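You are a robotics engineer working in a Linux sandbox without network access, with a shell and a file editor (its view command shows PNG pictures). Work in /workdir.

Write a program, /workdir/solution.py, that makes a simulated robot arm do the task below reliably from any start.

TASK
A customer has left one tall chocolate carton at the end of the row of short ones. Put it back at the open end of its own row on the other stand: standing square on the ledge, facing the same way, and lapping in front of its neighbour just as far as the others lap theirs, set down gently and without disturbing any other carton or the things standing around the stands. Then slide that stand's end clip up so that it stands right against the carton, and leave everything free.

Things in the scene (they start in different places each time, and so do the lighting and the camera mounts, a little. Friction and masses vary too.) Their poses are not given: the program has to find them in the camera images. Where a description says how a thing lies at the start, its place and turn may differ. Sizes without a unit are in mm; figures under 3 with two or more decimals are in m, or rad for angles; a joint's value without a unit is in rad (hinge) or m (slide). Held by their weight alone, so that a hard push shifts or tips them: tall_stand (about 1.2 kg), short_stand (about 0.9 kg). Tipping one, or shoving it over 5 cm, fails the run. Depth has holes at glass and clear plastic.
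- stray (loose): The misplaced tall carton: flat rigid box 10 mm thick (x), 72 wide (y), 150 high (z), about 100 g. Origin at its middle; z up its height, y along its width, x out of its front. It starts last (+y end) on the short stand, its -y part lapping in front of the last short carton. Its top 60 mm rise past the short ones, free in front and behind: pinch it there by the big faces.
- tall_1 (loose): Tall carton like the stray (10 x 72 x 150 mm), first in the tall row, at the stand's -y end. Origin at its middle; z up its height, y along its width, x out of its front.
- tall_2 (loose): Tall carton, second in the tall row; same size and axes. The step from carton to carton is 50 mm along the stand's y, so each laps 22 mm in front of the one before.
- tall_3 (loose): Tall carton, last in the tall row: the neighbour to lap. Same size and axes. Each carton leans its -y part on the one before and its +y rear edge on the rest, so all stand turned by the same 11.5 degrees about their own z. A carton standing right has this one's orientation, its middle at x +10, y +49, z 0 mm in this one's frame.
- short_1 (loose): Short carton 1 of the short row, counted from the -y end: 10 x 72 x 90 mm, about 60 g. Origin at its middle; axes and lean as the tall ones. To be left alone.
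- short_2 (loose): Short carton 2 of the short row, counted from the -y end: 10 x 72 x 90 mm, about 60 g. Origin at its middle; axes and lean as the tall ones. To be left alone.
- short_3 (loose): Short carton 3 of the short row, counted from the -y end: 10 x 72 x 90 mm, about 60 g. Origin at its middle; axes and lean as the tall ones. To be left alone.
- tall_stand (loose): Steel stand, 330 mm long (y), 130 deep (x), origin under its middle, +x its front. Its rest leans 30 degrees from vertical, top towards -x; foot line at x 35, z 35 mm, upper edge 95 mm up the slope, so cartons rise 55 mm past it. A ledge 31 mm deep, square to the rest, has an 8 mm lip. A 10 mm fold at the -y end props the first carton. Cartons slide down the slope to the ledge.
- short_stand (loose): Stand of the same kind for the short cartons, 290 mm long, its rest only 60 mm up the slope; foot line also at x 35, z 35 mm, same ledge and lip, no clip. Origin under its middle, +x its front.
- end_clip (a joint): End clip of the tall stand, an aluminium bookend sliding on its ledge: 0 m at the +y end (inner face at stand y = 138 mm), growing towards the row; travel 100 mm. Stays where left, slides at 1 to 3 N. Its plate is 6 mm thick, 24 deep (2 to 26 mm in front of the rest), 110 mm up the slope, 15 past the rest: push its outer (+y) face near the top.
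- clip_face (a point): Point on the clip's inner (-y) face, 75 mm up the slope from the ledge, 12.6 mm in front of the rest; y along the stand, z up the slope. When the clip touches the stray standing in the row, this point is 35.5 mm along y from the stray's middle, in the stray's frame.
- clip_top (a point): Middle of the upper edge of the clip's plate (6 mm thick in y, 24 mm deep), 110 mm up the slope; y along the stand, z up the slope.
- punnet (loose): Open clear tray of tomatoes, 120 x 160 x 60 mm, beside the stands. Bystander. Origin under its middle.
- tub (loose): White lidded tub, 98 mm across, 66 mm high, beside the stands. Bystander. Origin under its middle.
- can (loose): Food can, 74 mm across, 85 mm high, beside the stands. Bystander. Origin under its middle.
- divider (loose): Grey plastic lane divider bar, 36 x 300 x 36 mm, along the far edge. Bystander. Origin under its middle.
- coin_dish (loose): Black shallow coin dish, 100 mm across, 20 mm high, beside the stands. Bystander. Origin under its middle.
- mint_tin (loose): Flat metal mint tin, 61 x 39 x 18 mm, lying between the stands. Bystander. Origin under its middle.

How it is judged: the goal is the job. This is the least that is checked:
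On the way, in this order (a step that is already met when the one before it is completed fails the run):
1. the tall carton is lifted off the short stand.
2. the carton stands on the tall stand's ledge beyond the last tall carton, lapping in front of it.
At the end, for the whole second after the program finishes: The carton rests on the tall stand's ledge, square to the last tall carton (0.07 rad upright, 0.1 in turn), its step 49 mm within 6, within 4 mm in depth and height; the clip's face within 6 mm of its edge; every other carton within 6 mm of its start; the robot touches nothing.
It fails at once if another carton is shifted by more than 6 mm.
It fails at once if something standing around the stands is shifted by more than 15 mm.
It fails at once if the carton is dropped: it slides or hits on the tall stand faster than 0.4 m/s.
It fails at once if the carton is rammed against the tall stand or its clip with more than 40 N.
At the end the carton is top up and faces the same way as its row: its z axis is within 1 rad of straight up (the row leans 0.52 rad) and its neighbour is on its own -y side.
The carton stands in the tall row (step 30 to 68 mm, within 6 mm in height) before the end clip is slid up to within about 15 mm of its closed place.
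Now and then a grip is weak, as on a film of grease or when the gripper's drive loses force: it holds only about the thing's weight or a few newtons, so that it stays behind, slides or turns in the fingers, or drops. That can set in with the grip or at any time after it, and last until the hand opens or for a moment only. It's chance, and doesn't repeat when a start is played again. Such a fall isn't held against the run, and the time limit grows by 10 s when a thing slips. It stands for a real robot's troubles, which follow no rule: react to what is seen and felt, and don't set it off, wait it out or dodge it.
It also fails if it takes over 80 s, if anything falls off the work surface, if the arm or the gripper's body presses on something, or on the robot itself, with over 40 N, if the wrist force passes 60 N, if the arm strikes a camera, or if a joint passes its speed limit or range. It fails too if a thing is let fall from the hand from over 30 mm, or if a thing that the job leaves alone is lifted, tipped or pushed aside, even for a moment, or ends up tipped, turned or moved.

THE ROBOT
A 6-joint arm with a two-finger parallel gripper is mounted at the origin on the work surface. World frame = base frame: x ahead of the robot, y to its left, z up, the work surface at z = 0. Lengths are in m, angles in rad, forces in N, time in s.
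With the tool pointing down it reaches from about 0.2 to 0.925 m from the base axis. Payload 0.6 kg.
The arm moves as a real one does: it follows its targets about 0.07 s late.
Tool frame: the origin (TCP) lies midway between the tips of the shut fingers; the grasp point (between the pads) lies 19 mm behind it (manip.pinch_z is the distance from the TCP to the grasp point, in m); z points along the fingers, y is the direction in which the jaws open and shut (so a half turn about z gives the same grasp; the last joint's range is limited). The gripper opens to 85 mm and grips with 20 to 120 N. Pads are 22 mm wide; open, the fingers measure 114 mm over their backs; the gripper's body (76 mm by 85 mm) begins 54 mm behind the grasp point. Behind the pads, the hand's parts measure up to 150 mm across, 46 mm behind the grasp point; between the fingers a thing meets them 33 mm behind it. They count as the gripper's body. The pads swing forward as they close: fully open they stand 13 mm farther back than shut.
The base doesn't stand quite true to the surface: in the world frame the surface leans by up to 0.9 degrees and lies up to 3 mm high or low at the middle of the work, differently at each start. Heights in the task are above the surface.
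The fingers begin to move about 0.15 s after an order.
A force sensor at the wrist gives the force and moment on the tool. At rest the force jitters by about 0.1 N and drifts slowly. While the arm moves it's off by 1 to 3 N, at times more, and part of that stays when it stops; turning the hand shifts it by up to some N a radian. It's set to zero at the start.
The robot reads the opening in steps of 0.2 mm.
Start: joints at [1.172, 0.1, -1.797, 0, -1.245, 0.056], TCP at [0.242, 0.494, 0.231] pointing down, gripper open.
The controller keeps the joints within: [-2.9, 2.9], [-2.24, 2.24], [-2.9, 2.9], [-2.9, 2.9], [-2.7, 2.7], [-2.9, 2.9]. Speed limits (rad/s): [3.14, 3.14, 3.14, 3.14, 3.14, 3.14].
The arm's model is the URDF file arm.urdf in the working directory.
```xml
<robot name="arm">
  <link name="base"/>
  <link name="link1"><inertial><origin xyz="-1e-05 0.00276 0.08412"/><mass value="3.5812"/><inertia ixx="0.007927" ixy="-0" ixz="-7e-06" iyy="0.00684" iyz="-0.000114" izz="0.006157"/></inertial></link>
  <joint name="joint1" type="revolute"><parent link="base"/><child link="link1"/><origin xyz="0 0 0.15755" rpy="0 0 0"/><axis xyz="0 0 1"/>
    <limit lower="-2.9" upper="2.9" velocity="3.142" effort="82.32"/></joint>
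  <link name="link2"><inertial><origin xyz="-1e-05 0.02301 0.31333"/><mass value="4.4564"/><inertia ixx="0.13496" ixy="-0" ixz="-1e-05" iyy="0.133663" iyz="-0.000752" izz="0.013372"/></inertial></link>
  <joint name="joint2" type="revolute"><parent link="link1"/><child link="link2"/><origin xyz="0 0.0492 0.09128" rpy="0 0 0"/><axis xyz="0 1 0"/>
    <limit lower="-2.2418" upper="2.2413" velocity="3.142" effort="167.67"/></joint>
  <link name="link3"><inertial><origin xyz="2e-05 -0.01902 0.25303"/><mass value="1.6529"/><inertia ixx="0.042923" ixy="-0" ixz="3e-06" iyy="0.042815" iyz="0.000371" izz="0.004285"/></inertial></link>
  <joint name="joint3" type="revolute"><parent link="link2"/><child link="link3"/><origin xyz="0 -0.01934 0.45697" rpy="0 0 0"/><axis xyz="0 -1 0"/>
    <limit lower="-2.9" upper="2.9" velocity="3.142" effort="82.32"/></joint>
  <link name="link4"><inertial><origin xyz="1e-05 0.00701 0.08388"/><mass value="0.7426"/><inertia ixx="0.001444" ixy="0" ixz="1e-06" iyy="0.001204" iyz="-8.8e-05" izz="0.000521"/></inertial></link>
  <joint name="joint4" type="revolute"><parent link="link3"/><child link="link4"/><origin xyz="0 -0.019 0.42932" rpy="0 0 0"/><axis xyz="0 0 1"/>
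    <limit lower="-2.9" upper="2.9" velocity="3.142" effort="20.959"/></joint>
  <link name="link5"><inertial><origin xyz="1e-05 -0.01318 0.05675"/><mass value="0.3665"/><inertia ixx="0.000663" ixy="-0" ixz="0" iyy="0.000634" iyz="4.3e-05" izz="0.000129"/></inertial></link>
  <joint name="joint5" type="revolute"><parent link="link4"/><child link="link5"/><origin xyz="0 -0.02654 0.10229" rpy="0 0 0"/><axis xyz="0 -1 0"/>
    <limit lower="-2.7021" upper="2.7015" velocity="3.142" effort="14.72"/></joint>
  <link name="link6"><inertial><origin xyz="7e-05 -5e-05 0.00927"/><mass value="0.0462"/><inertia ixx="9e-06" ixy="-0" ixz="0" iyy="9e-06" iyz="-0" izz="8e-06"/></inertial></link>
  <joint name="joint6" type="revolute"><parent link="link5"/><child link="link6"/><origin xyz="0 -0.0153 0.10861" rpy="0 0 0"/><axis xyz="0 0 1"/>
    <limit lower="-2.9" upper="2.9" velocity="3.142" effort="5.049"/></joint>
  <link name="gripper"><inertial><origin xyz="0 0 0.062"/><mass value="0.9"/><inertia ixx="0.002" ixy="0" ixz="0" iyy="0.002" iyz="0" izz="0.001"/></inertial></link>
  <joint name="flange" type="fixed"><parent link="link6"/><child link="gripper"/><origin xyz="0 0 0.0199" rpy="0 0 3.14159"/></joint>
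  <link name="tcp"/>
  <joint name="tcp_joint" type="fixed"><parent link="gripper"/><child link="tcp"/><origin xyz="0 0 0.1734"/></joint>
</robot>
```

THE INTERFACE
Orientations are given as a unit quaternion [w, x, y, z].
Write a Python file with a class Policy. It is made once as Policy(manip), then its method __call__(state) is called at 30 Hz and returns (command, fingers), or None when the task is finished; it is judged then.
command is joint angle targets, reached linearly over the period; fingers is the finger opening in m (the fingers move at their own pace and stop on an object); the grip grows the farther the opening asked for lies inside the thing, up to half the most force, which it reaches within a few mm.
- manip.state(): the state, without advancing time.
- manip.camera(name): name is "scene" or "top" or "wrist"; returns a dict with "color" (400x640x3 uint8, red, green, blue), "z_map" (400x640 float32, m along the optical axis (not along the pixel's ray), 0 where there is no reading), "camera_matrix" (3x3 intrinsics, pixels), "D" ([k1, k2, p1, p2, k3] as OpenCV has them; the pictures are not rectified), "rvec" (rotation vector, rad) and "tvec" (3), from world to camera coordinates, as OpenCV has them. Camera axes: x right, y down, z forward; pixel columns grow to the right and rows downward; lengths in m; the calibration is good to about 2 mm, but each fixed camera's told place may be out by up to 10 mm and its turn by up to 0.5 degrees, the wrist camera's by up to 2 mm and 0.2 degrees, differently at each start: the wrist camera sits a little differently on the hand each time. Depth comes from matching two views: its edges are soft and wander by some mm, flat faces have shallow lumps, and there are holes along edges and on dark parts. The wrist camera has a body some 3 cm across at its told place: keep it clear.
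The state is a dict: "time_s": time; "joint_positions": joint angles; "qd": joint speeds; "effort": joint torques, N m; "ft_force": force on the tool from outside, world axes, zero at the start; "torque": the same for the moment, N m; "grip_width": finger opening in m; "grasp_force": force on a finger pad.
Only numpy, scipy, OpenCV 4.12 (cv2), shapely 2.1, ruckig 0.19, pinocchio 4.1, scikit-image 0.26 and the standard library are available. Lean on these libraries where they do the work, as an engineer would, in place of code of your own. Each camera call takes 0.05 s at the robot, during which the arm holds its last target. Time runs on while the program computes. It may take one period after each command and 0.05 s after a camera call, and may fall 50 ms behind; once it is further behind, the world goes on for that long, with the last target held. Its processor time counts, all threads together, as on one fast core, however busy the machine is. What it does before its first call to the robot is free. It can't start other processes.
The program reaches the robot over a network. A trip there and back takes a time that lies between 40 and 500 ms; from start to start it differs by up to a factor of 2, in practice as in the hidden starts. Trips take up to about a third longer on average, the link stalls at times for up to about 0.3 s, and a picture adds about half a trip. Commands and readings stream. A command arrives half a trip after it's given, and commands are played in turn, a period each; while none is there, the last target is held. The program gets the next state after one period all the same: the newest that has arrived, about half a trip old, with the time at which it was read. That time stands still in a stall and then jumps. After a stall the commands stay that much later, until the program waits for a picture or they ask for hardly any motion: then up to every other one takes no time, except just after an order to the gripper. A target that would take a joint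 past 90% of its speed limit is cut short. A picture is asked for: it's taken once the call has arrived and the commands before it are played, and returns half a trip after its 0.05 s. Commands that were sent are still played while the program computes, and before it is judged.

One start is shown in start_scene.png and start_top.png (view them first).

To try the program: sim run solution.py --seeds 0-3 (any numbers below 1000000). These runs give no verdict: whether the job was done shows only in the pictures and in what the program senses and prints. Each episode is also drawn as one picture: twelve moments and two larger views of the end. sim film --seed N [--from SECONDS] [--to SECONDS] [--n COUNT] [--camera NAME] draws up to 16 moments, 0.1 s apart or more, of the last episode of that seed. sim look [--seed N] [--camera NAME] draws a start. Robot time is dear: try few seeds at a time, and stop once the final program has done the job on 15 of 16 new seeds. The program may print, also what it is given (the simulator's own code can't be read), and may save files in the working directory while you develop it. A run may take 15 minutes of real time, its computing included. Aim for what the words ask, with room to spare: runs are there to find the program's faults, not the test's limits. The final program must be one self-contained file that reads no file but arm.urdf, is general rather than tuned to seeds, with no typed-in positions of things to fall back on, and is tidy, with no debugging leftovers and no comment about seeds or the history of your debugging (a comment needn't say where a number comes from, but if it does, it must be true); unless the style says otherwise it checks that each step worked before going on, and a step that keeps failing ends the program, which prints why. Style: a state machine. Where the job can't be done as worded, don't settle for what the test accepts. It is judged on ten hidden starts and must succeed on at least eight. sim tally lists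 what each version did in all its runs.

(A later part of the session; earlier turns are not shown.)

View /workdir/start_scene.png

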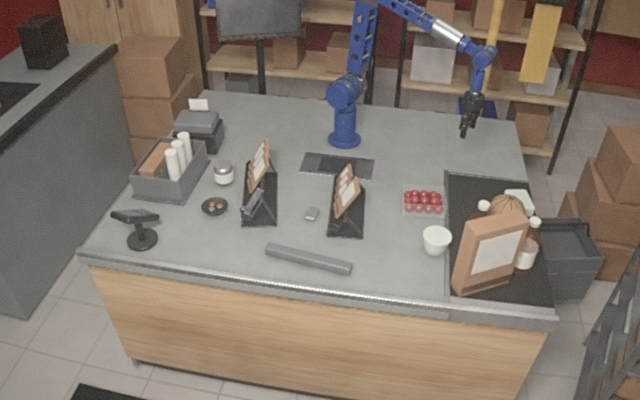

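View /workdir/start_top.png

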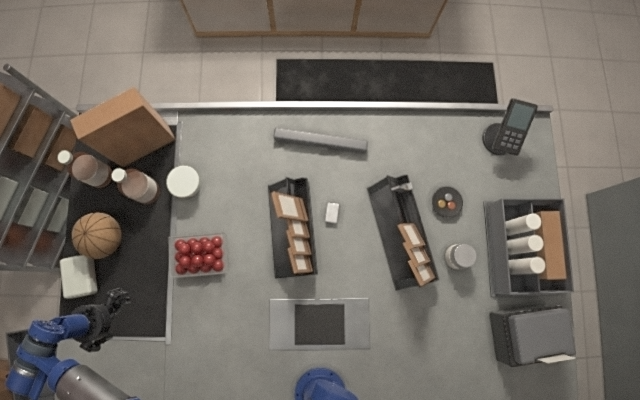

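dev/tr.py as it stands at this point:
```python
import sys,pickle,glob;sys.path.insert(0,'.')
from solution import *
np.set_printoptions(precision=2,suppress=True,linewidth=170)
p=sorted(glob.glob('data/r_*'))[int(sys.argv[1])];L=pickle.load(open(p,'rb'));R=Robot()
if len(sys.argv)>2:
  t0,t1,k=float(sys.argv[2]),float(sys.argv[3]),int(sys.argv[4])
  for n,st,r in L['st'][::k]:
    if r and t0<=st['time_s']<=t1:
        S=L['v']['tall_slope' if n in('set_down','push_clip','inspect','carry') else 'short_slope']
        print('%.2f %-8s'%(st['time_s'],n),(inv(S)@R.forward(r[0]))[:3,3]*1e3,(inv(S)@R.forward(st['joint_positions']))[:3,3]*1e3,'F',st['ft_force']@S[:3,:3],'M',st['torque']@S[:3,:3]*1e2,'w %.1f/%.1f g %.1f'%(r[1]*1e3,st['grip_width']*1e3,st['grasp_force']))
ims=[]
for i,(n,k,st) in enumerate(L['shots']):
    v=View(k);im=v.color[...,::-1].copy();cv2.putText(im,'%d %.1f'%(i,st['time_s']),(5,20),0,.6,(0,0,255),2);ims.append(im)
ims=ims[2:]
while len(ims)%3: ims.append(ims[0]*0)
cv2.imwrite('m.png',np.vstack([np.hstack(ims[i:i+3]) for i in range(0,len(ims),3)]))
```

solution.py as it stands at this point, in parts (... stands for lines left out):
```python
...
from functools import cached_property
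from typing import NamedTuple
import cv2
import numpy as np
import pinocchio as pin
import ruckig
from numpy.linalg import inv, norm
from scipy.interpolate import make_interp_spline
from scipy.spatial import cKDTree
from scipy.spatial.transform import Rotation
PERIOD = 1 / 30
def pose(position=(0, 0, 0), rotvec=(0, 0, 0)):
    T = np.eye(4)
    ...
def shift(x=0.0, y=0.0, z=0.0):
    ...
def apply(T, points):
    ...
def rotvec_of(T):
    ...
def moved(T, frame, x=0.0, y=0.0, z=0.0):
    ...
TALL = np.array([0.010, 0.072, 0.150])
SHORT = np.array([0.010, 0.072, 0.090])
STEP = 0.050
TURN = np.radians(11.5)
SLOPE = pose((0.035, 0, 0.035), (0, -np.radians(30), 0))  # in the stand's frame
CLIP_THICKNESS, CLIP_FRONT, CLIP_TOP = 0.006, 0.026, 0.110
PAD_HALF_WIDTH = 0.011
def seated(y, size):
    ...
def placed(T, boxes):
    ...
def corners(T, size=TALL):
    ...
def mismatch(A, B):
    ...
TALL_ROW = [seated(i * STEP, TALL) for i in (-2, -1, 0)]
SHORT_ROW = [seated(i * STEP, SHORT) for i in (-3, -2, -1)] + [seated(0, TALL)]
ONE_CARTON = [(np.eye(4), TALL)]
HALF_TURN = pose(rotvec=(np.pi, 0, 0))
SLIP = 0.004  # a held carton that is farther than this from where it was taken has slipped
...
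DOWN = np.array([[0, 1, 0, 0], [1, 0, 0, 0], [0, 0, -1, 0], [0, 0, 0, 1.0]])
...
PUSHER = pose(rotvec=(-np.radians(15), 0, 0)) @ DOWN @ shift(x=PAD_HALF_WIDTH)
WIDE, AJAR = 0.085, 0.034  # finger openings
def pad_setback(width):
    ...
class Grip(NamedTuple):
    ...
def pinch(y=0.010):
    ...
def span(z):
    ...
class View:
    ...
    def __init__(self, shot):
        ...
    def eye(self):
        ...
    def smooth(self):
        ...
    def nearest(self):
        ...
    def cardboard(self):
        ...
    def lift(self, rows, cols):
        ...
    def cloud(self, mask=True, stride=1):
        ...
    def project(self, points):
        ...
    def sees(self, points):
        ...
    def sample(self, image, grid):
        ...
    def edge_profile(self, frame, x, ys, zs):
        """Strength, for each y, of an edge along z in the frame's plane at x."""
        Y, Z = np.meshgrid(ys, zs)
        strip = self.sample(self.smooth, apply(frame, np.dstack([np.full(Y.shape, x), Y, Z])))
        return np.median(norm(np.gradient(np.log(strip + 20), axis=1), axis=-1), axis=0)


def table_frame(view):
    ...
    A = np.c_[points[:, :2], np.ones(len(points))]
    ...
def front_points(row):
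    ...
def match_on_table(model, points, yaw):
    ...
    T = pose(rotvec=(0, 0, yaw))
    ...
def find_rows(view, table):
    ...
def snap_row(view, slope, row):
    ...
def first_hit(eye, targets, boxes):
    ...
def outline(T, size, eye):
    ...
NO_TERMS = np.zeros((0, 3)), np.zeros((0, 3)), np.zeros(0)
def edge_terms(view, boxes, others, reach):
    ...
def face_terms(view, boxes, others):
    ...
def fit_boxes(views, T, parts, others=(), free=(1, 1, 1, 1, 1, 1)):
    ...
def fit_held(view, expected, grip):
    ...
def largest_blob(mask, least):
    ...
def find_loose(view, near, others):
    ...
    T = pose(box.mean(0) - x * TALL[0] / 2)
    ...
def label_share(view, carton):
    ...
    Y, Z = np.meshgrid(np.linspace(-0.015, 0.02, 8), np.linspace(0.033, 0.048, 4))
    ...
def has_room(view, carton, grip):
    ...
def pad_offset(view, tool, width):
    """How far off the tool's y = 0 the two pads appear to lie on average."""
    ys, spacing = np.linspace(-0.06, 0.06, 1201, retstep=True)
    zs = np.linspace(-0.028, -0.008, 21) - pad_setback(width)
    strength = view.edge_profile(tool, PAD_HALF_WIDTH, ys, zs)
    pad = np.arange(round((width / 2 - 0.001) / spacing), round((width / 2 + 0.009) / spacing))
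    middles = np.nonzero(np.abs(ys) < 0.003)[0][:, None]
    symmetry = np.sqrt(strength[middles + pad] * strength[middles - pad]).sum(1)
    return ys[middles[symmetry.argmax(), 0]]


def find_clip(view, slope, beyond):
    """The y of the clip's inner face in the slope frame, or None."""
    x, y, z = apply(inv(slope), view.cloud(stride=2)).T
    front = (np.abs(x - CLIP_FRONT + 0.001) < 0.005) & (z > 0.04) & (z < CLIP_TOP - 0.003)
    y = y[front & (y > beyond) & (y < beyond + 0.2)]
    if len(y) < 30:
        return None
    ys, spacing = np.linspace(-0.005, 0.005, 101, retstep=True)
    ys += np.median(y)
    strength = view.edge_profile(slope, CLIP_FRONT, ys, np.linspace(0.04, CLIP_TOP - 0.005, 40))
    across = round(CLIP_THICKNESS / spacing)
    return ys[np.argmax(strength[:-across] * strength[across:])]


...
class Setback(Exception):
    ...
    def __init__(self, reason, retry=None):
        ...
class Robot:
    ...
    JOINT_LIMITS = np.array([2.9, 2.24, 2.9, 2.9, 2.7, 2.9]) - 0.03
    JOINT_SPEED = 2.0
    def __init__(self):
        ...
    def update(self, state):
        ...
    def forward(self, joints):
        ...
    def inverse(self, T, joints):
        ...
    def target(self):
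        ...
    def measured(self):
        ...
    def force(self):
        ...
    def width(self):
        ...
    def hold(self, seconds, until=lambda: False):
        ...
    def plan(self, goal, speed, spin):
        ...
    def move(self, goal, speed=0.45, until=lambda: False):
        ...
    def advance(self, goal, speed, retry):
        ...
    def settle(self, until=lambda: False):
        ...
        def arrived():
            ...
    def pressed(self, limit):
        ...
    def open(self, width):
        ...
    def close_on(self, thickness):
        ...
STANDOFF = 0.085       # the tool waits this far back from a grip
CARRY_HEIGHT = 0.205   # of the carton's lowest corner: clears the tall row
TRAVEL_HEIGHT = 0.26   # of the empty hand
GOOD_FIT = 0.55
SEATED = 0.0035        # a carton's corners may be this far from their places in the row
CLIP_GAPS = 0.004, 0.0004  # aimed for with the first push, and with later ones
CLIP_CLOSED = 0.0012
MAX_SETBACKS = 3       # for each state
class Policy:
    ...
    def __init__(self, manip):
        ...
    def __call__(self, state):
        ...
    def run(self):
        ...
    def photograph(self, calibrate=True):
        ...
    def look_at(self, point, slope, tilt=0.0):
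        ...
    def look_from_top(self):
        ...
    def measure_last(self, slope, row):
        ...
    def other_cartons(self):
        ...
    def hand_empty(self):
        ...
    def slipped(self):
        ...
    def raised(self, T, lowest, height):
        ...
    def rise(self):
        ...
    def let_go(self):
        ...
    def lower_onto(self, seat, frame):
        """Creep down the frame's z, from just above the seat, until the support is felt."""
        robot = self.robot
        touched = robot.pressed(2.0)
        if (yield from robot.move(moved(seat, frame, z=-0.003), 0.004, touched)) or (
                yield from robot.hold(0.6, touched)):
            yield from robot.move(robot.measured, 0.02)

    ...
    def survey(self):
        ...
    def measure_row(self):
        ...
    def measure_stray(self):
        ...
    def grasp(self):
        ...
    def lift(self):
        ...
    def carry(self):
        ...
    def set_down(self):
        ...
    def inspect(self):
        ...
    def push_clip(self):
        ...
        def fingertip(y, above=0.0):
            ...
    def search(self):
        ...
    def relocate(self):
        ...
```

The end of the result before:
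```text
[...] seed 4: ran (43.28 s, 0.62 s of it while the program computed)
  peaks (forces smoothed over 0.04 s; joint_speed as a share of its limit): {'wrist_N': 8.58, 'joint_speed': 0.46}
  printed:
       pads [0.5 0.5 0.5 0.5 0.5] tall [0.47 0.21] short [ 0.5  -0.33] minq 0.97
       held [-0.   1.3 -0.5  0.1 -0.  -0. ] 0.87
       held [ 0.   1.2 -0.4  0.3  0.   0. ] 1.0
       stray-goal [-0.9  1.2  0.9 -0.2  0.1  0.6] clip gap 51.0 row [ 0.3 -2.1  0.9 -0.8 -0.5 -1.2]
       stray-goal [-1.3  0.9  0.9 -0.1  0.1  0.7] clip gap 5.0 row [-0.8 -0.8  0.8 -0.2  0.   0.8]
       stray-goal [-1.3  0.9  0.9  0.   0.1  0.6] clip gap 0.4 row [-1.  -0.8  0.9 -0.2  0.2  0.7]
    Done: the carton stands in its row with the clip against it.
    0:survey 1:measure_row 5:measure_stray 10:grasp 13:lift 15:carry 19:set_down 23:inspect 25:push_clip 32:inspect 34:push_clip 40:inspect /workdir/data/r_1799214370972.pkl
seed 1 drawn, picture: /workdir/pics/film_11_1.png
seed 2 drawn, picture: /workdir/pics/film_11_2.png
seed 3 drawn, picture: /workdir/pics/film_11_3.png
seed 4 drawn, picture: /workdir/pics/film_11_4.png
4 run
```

```bash
cd /workdir; cat > dev/pk.py <<'E'
import sys,pickle,glob;sys.path.insert(0,'.')
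from solution import *
np.set_printoptions(precision=1,suppress=True,linewidth=170)
ims=[]
for p in sorted(glob.glob('data/r_*'))[-int(sys.argv[1]):]:
    L=pickle.load(open(p,'rb'));pk={}
    for n,st,r in L['st']:
        f=norm(st['ft_force'])
        if f>pk.get(n,(0,))[0]: pk[n]=(round(float(f),1),round(st['time_s'],1))
    print(p[-8:],pk)
    ims.append(L['shots'][-1][1]['color'][60:400,120:520,::-1])
while len(ims)%4: ims.append(ims[0]*0)
cv2.imwrite('m.png',np.vstack([np.hstack(ims[i:i+4]) for i in range(0,len(ims),4)]))
E
python3 dev/pk.py 4; python3 dev/tr.py -1 22.5 24.6 2; python3 dev/tr.py -1 13.5 15.5 3; python3 dev/pk.py 4 >/dev/null
cat > dev/g.py <<'E'
import sys,pickle,glob;sys.path.insert(0,'.')
from solution import *
CAM=np.array([[-0.002,-0.9521,-0.3057,0.0781],[1,-0.002,-0.0004,0.003],[-0.0003,-0.3057,0.9521,-0.1428],[0,0,0,1]])
def po(view,tool,width):
    ys, spacing = np.linspace(-0.06, 0.06, 1201, retstep=True)
    zs = np.linspace(-0.027, -0.017, 11) - pad_setback(width)
    Y, Z = np.meshgrid(ys, zs)
    strip = view.sample(view.smooth, apply(tool, np.dstack([np.full(Y.shape, .011), Y, Z])))
    g=np.median(np.gradient(np.log(strip.mean(-1)+20),axis=1),axis=0)
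    pad = np.arange(round((width / 2 - 0.001) / spacing), round((width / 2 + 0.009) / spacing))
    middles = np.nonzero(np.abs(ys) < 0.003)[0][:, None]
    sym=-(g[middles+pad]*g[middles-pad]).sum(1)
    return ys[middles[sym.argmax(), 0]]
for p in sorted(glob.glob('data/r_*')):
    L=pickle.load(open(p,'rb'));a=[];b=[]
    for n,k,st in L['shots']:
        if n=='wrist':
            v=View(k);t=v.T@inv(CAM);a.append(pad_offset(v,t,st['grip_width']));b.append(po(v,t,st['grip_width']))
    print((np.array(a)*1e3).round(1),(np.array(b)*1e3).round(1))
E
python3 dev/g.py
```

View /workdir/m.png

```text
0962.pkl {'survey': (0.1, 0.1), 'measure_row': (5.0, 2.9), 'measure_stray': (3.4, 7.5), 'grasp': (2.2, 11.8), 'lift': (2.4, 14.7), 'carry': (5.2, 18.0), 'set_down': (9.6, 22.8), 'inspect': (2.8, 42.1), 'push_clip': (4.2, 37.3)}
0971.pkl {'survey': (0.1, 0.0), 'measure_row': (5.2, 2.6), 'measure_stray': (4.4, 7.1), 'grasp': (3.0, 10.8), 'lift': (1.5, 14.0), 'carry': (3.5, 15.2), 'set_down': (9.9, 21.0), 'inspect': (3.5, 40.1), 'push_clip': (3.7, 34.8)}
0972.pkl {'survey': (0.1, 0.1), 'measure_row': (3.7, 4.6), 'measure_stray': (4.9, 6.7), 'grasp': (3.2, 12.9), 'lift': (2.3, 14.1), 'carry': (6.1, 16.6), 'set_down': (9.6, 21.8), 'inspect': (4.1, 40.5), 'push_clip': (3.8, 26.2)}
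1021.pkl {'measure_row': (3.8, 2.8), 'measure_stray': (6.6, 7.6), 'grasp': (1.8, 11.8), 'lift': (1.4, 15.2), 'carry': (5.3, 18.5), 'set_down': (12.6, 23.3), 'inspect': (3.3, 43.4), 'push_clip': (3.8, 38.3)}
22.51 set_down [ 11.67  59.75 111.34] [ 11.92  59.71 112.88] F [ 0.38 -1.22  4.18] M [-26.68  27.7    0.25] w 2.0/9.2 g 59.0
22.57 set_down [ 11.65  59.75 111.08] [ 11.91  59.72 112.88] F [ 0.45 -1.22  4.12] M [-28.2   25.91  -0.48] w 2.0/9.2 g 59.0
22.62 set_down [ 11.62  59.75 110.81] [ 11.9   59.73 112.88] F [ 0.57 -1.26  4.21] M [-30.2   24.59   0.05] w 2.0/9.2 g 59.0
22.68 set_down [ 11.6   59.75 110.54] [ 11.87  59.75 112.88] F [ 0.62 -1.3   4.14] M [-31.7   20.58   0.11] w 2.0/9.2 g 59.0
22.74 set_down [ 11.58  59.75 110.28] [ 11.76  59.88 112.88] F [ 1.1  -1.34  4.31] M [-30.69  14.34  -0.03] w 2.0/9.2 g 59.0
22.83 set_down [ 11.55  59.75 110.01] [ 11.65  60.02 112.88] F [ 0.9  -1.81  5.14] M [-39.64   9.02   0.05] w 2.0/9.2 g 59.1
22.91 set_down [ 11.56  59.78 110.26] [ 11.63  60.05 112.86] F [ 1.23 -2.16  7.07] M [-51.95   4.56  -0.78] w 2.0/9.2 g 59.4
22.98 set_down [ 11.6   59.89 111.41] [ 11.61  60.07 112.86] F [ 1.37 -2.38  8.19] M [-59.35   0.71   0.1 ] w 2.0/9.2 g 59.5
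23.04 set_down [ 11.63  60.01 112.58] [ 11.61  60.1  112.85] F [ 1.42 -2.79  9.18] M [-68.2   -3.74  -0.59] w 2.0/9.2 g 59.6
23.10 set_down [ 11.64  60.04 112.87] [ 11.59  60.12 112.85] F [ 1.61 -3.08 10.13] M [-75.57  -6.99  -0.68] w 2.0/9.2 g 59.8
23.15 set_down [ 11.64  60.04 112.87] [ 11.58  60.13 112.84] F [ 1.94 -3.41 10.94] M [-80.95 -10.49   0.68] w 34.0/9.2 g 59.9
23.22 set_down [ 11.64  60.04 112.87] [ 11.62  60.18 112.77] F [ 2.1  -2.99 10.86] M [-78.04 -21.18  -0.9 ] w 34.0/9.2 g 59.9
23.31 set_down [ 11.64  60.04 112.87] [ 11.66  60.25 112.69] F [ 2.43 -3.32 11.92] M [-82.54 -30.64  -1.68] w 34.0/9.2 g 60.0
23.37 set_down [ 11.64  60.04 112.87] [ 11.66  60.27 112.69] F [ 2.43 -3.36 11.87] M [-83.05 -32.17  -2.22] w 34.0/9.2 g 60.0
23.43 set_down [ 11.64  60.04 112.87] [ 11.68  60.26 112.69] F [ 2.12 -3.08 11.01] M [-78.06 -23.03  -2.09] w 34.0/9.2 g 59.9
23.51 set_down [ 11.64  60.04 112.87] [ 11.77  60.21 112.72] F [ 1.34 -2.38  6.29] M [-57.18   6.24  -1.66] w 34.0/9.2 g 59.2
23.57 set_down [ 11.64  60.04 112.87] [ 11.81  60.19 112.72] F [ 0.99 -1.87  5.47] M [-48.36  14.36  -1.91] w 34.0/9.2 g 59.1
23.62 set_down [ 11.64  60.04 112.87] [ 11.82  60.19 112.72] F [ 0.85 -1.83  5.36] M [-46.32  14.74  -0.45] w 34.0/9.2 g 59.1
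23.69 set_down [ 11.64  60.04 112.87] [ 11.81  60.18 112.72] F [ 0.99 -1.77  5.42] M [-43.01  13.95  -0.85] w 34.0/9.2 g 59.1
23.77 set_down [ 11.64  60.04 112.87] [ 11.71  60.24 112.44] F [ 0.52 -0.37  0.43] M [-0.48 31.92 -0.74] w 34.0/20.1 g 0.0
23.82 set_down [ 11.64  60.04 112.87] [ 11.72  60.25 112.43] F [ 0.83 -0.45  0.59] M [ 0.76 32.12 -0.94] w 34.0/26.3 g 0.0
23.88 set_down [ 11.64  60.04 113.11] [ 11.7   60.21 112.4 ] F [ 0.74 -0.3   0.61] M [ 0.85 32.26 -0.58] w 34.0/33.7 g 0.0
23.93 set_down [ 11.65  60.03 114.84] [ 11.69  60.18 112.39] F [ 0.73 -0.48  0.48] M [ 0.37 32.04 -0.61] w 34.0/34.0 g 0.0
23.99 set_down [ 11.66  60.03 119.53] [ 11.73  60.11 112.38] F [ 0.6  -0.46  0.45] M [ 0.36 31.65 -0.44] w 34.0/34.0 g 0.0
24.12 set_down [ 11.69  60.02 128.18] [ 11.78  60.01 112.37] F [ 0.52 -0.22  0.56] M [-0.62 31.44 -0.67] w 34.0/34.0 g 0.0
24.18 set_down [ 11.72  60.   139.78] [ 11.8   59.98 112.37] F [ 0.5  -0.09  0.58] M [ 0.52 31.32 -0.37] w 34.0/34.0 g 0.0
24.21 set_down [ 11.76  59.99 152.87] [ 11.81  59.96 112.36] F [ 0.58 -0.22  0.59] M [-0.   31.66 -0.89] w 34.0/34.0 g 0.0
24.27 set_down [ 11.81  59.97 166.14] [ 11.82  59.94 112.36] F [ 0.58 -0.15  0.53] M [ 0.36 31.5  -0.9 ] w 34.0/34.0 g 0.0
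24.36 set_down [ 11.84  59.96 178.47] [ 11.87  59.93 112.5 ] F [ 0.5  -0.38  0.3 ] M [ 0.36 32.29  0.38] w 34.0/34.0 g 0.0
24.43 set_down [ 11.87  59.95 188.4 ] [ 12.11  59.92 113.64] F [ 0.51 -0.22 -0.55] M [ 0.4  31.36 -0.49] w 34.0/34.0 g 0.0
24.50 set_down [ 11.89  59.94 194.56] [ 12.22  59.72 117.44] F [ 1.3  -0.18 -0.97] M [ 0.16 32.61 -0.54] w 34.0/34.0 g 0.0
24.56 set_down [ 11.9   59.93 197.22] [ 12.29  59.63 124.36] F [ 2.01  0.42 -1.36] M [-0.04 32.79 -0.65] w 34.0/34.0 g 0.0
13.51 grasp    [ 10.66   9.92 109.94] [ 10.54   9.54 109.32] F [ 0.44 -0.42  0.21] M [ 0.29 32.16 -1.04] w 10.5/34.0 g 0.0
13.60 grasp    [ 10.66   9.92 109.94] [ 10.54   9.53 109.32] F [ 0.55 -0.53  0.11] M [ 0.69 32.12 -0.42] w 7.3/34.0 g 0.0
13.70 grasp    [ 10.66   9.92 109.94] [ 10.58   9.55 109.39] F [ 0.5  -0.35 -0.08] M [-0.21 32.46 -0.18] w 4.1/34.0 g 0.0
13.76 grasp    [ 10.66   9.92 109.94] [ 10.62   9.56 109.47] F [ 0.42 -0.27 -0.15] M [-0.03 32.52 -0.31] w 2.0/34.0 g 0.0
13.82 grasp    [ 10.66   9.92 109.94] [ 10.67   9.58 109.54] F [ 0.47 -0.17 -0.1 ] M [ 0.02 32.76 -0.48] w 2.0/28.0 g 0.0
13.97 grasp    [ 10.66   9.92 109.94] [ 10.74   9.62 109.65] F [ 0.35 -0.21  0.07] M [-0.7  31.72  0.15] w 2.0/12.9 g 0.0
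14.08 grasp    [ 10.66   9.92 109.94] [ 10.78   9.7  109.72] F [ 0.06 -0.2  -0.19] M [-1.07 35.95 -0.31] w 2.0/10.7 g 0.1
14.19 grasp    [ 10.66   9.92 109.94] [ 10.82   9.84 109.86] F [ 0.34 -0.08 -0.25] M [ 0.06 30.97  1.09] w 2.0/9.2 g 58.3
14.29 grasp    [ 10.66   9.92 109.94] [ 10.81   9.84 109.86] F [ 0.24 -0.06 -0.68] M [-0.8  29.76  1.6 ] w 2.0/9.2 g 58.3
14.38 lift     [ 10.78   9.92 110.16] [ 10.8    9.84 109.86] F [ 0.29 -0.05 -0.53] M [ 0.18 29.38  0.66] w 2.0/9.2 g 58.3
14.47 lift     [ 11.9    9.91 112.13] [ 10.77   9.85 109.88] F [ 0.34 -0.1  -0.83] M [-1.41 26.39  1.82] w 2.0/9.2 g 58.3
14.56 lift     [ 12.62   9.9  113.41] [ 10.75   9.86 109.88] F [ 0.31 -0.07 -0.96] M [-1.17 26.39  1.84] w 2.0/9.2 g 58.3
14.70 lift     [ 12.63   9.9  113.67] [ 10.72   9.87 109.9 ] F [ 0.32 -0.03 -0.81] M [-0.7  26.05  1.  ] w 2.0/9.2 g 58.3
14.80 lift     [ 12.62   9.91 116.91] [ 10.7    9.87 109.91] F [ 0.29 -0.16 -1.01] M [-0.12 25.09  2.6 ] w 2.0/9.2 g 58.3
14.88 lift     [ 12.61   9.93 122.35] [ 10.7    9.88 109.92] F [ 0.18 -0.11 -1.11] M [-0.05 27.28  1.95] w 2.0/9.2 g 58.3
15.00 lift     [ 12.61   9.94 125.26] [ 11.72   9.91 111.69] F [-0.06 -0.81 -0.61] M [-0.04 40.16 -0.87] w 2.0/9.2 g 58.3
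15.10 lift     [ 12.61   9.94 125.42] [ 12.74  10.23 113.63] F [-0.5  -1.12 -0.09] M [ 1.25 39.32 -1.45] w 2.0/9.2 g 58.3
15.20 lift     [ 12.61   9.94 125.42] [ 12.7   10.05 114.41] F [-0.71 -0.25 -0.9 ] M [ 1.33 40.47 -0.89] w 2.0/9.2 g 58.3
15.21 lift     [ 12.61   9.94 125.42] [ 12.67   9.99 114.56] F [-0.88 -0.17 -1.1 ] M [ 1.23 40.31 -1.69] w 2.0/9.2 g 58.3
[1.2 1.2 1.1 1.2 1.1 1.  1.2 1.2 1.2 1.2] [1.3 1.2 1.1 1.2 1.1 1.2 1.2 1.2 1.2 1.2]
[-2.9  0.5  0.5  0.5  0.5  0.5  0.2  0.5  0.5  0.5] [ 0.5  0.5  0.5  0.5  0.5 -2.4  0.   0.5  0.5  0.5]
[-0.8 -0.8 -0.9 -0.9 -0.9 -1.  -0.9 -0.8 -0.8 -0.8] [-0.8 -0.9 -0.9 -0.9 -0.9 -0.8 -0.8 -0.9 -0.9 -0.9]
[0.5 0.5 0.5 0.5 0.4 0.4 0.5 0.5 0.5 0.5] [0.5 0.5 0.5 0.5 0.4 2.9 0.5 0.5 0.5 0.5]
[-2.7  0.7  0.8  0.7  0.8  0.2  0.1  0.8  0.7  0.7] [0.6 0.8 0.8 0.8 0.8 0.1 0.9 0.8 0.8 0.8]
```

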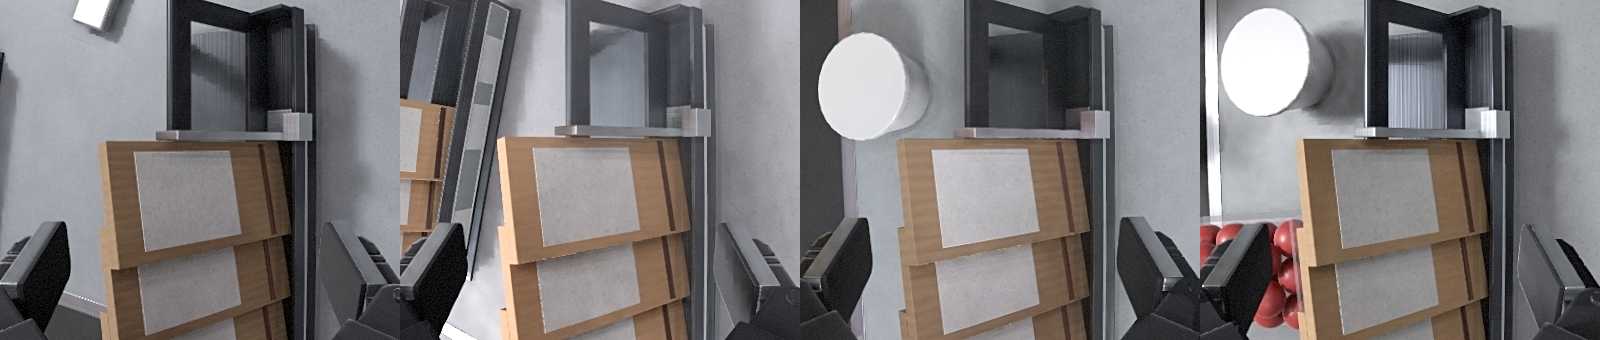

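```bash
cd /workdir; python3 - <<'E'
s=open('solution.py').read()
def rep(a,b):
    global s
    assert s.count(a)==1,a
    s=s.replace(a,b)
rep('''"""Strength, for each y, of an edge along z in the frame's plane at x."""''','''"""Relative rise of each colour along y, across the frame's plane at x."""''')
rep("np.median(norm(np.gradient(np.log(strip + 20), axis=1), axis=-1), axis=0)","np.median(np.gradient(np.log(strip + 20), axis=1), axis=0)")
rep("np.linspace(-0.028, -0.008, 21)","np.linspace(-0.027, -0.017, 11)")
rep("strength = view.edge_profile(tool, PAD_HALF_WIDTH, ys, zs)","rise = view.edge_profile(tool, PAD_HALF_WIDTH, ys, zs).mean(1)")
rep("symmetry = np.sqrt(strength[middles + pad] * strength[middles - pad]).sum(1)","symmetry = -(rise[middles + pad] * rise[middles - pad]).sum(1)")
rep('''    strength = view.edge_profile(slope, CLIP_FRONT, ys, np.linspace(0.04, CLIP_TOP - 0.005, 40))
''','''    zs = np.linspace(0.04, CLIP_TOP - 0.005, 40)
    strength = norm(view.edge_profile(slope, CLIP_FRONT, ys, zs), axis=1)
''')
rep("robot.pressed(2.0)","robot.pressed(1.5)")
rep("z=-0.003), 0.004, touched","z=-0.003), 0.0025, touched")
rep("robot.move(robot.measured, 0.02)","robot.move(moved(robot.measured, frame, z=0.0003), 0.02)")
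open('solution.py','w').write(s)
E
cat > dev/fault.py <<'E'
_P2=Policy
class Policy(_P2):
    def __call__(s,st):
        r=super().__call__(st)
        name,k0,k1,w=FAULT
        if r is not None and s.cur==name and sum(h.endswith(':'+name) for h in s.hist)==1 and k0<=len(_L['st'])-s.n0<k1: return r[0],w
        return r
E
cat > dev/gf.sh <<'E'
cd /workdir; (cat solution.py dev/wrap.py; echo "FAULT=$2"; cat dev/fault.py) > dev/fault_run.py; sim run dev/fault_run.py --seeds $1
E
sh dev/gf.sh 4 "('carry',42,56,0.014)"; sh dev/gf.sh 1 "('lift',0,26,0.0125)"; sh dev/gf.sh 3 "('set_down',3,14,0.014)"
```

```text
seed 4: ran (45.2 s, 0.53 s of it while the program computed)
  peaks (forces smoothed over 0.04 s; joint_speed as a share of its limit): {'wrist_N': 3.88, 'joint_speed': 0.55}
  printed:
       pads [0.5 0.5 0.5 0.5 0.5] tall [0.47 0.21] short [ 0.5  -0.33] minq 0.97
       held [ 0.   1.2 -0.3  0.1 -0.  -0. ] 0.87
    Setback in carry: the carton has left the hand; going on with search.
    Setback in relocate: the carton is not to be seen; going on with search.
    Setback in relocate: the carton is not to be seen; going on with search.
    Setback in relocate: the carton is not to be seen; going on with search.
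    Giving up in relocate: the carton is not to be seen.
    0:survey 1:measure_row 5:measure_stray 10:grasp 13:lift 15:carry 18:search 20:relocate 24:search 27:relocate 30:search 33:relocate 37:search 40:relocate /workdir/data/r_1799214481872.pkl
seed 4 drawn, picture: /workdir/pics/film_12_4.png
1 run
seed 1: ran (43.48 s, 0.95 s of it while the program computed)
  peaks (forces smoothed over 0.04 s; joint_speed as a share of its limit): {'wrist_N': 6.74, 'joint_speed': 0.49}
  printed:
       pads [-0.8 -0.8 -0.9 -0.8 -0.9] tall [ 0.46 -0.18] short [0.52 0.06] minq 0.94
       held [ -0.    3.4 -14.4  -1.8   0.    0. ] 0.54
       held [  0.    1.9 -15.5  -0.2   0.   -0. ] 0.96
    The carton has slipped in the fingers; allowing for it.
       stray-goal [-0.9 -1.5  0.8 -0.2  0.1  1.1] clip gap 58.4 row [-0.7 -0.2  1.1 -0.2  0.3  0.4]
       stray-goal [-0.7 -1.7  0.7 -0.2  0.1  1. ] clip gap 2.1 row [-0.8 -0.3  0.8 -0.2  0.3  0.8]
       stray-goal [-0.7 -1.7  0.7 -0.2  0.   1.1] clip gap 1.1 row [-0.8 -0.3  0.9 -0.3  0.4  0.9]
    Done: the carton stands in its row with the clip against it.
    0:survey 1:measure_row 6:measure_stray 10:grasp 13:lift 15:carry 19:set_down 23:inspect 25:push_clip 32:inspect 35:push_clip 40:inspect /workdir/data/r_1799214530230.pkl
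seed 1 drawn, picture: /workdir/pics/film_13_1.png
1 run
seed 3: ran (68.2 s, 0.78 s of it while the program computed)
  peaks (forces smoothed over 0.04 s; joint_speed as a share of its limit): {'wrist_N': 22.69, 'joint_speed': 0.57}
  printed:
       pads [0.6 0.6 0.5 0.6 0.5] tall [ 0.38 -0.21] short [0.43 0.16] minq 0.94
       held [0.  1.  1.5 0.1 0.  0. ] 0.86
       held [ 0.   0.8  1.2  0.3 -0.   0. ] 0.98
       held [  0.    0.1 -10.4  13.2   0.   -0. ] 0.87
    Setback in set_down: the carton meets something above the ledge; going on with set_down.
    Setback in inspect: the carton doesn't stand right; going on with relocate.
       relocated [ 423.21 -180.29  102.74] up [ 0.48 -0.09  0.87] vs goal [ 0.2 -2.6 -0.6  0.4  0.2  2.1]
       held [ 0.   2.   0.3  0.  -0.  -0. ] 0.87
       held [-0.   1.9  0.4  0.2 -0.  -0. ] 0.98
       stray-goal [-0.  -0.3 -0.2  0.4  0.2  1.7] clip gap 50.2 row [ 1.  -0.7 -0.3  0.3  0.2  0.7]
       stray-goal [-0.5 -0.8 -0.2  0.5  0.1  1.9] clip gap 4.2 row [ 0.7 -1.8 -0.3  0.2  0.3  1.6]
       stray-goal [-0.6 -0.7 -0.2  0.5  0.1  2. ] clip gap 1.0 row [ 0.6 -1.  -0.3  0.4  0.4  1.5]
    Done: the carton stands in its row with the clip against it.
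    0:survey 1:measure_row 6:measure_stray 11:grasp 14:lift 16:carry 20:set_down 22:set_down 28:inspect 30:relocate 34:grasp 38:lift 40:carry 43:set_down 47:inspect 50:push_clip 57:inspect 59:push_clip 64:inspect /workdir/data/r_1799214580380.pkl
seed 3 drawn, picture: /workdir/pics/film_14_3.png
1 run
```

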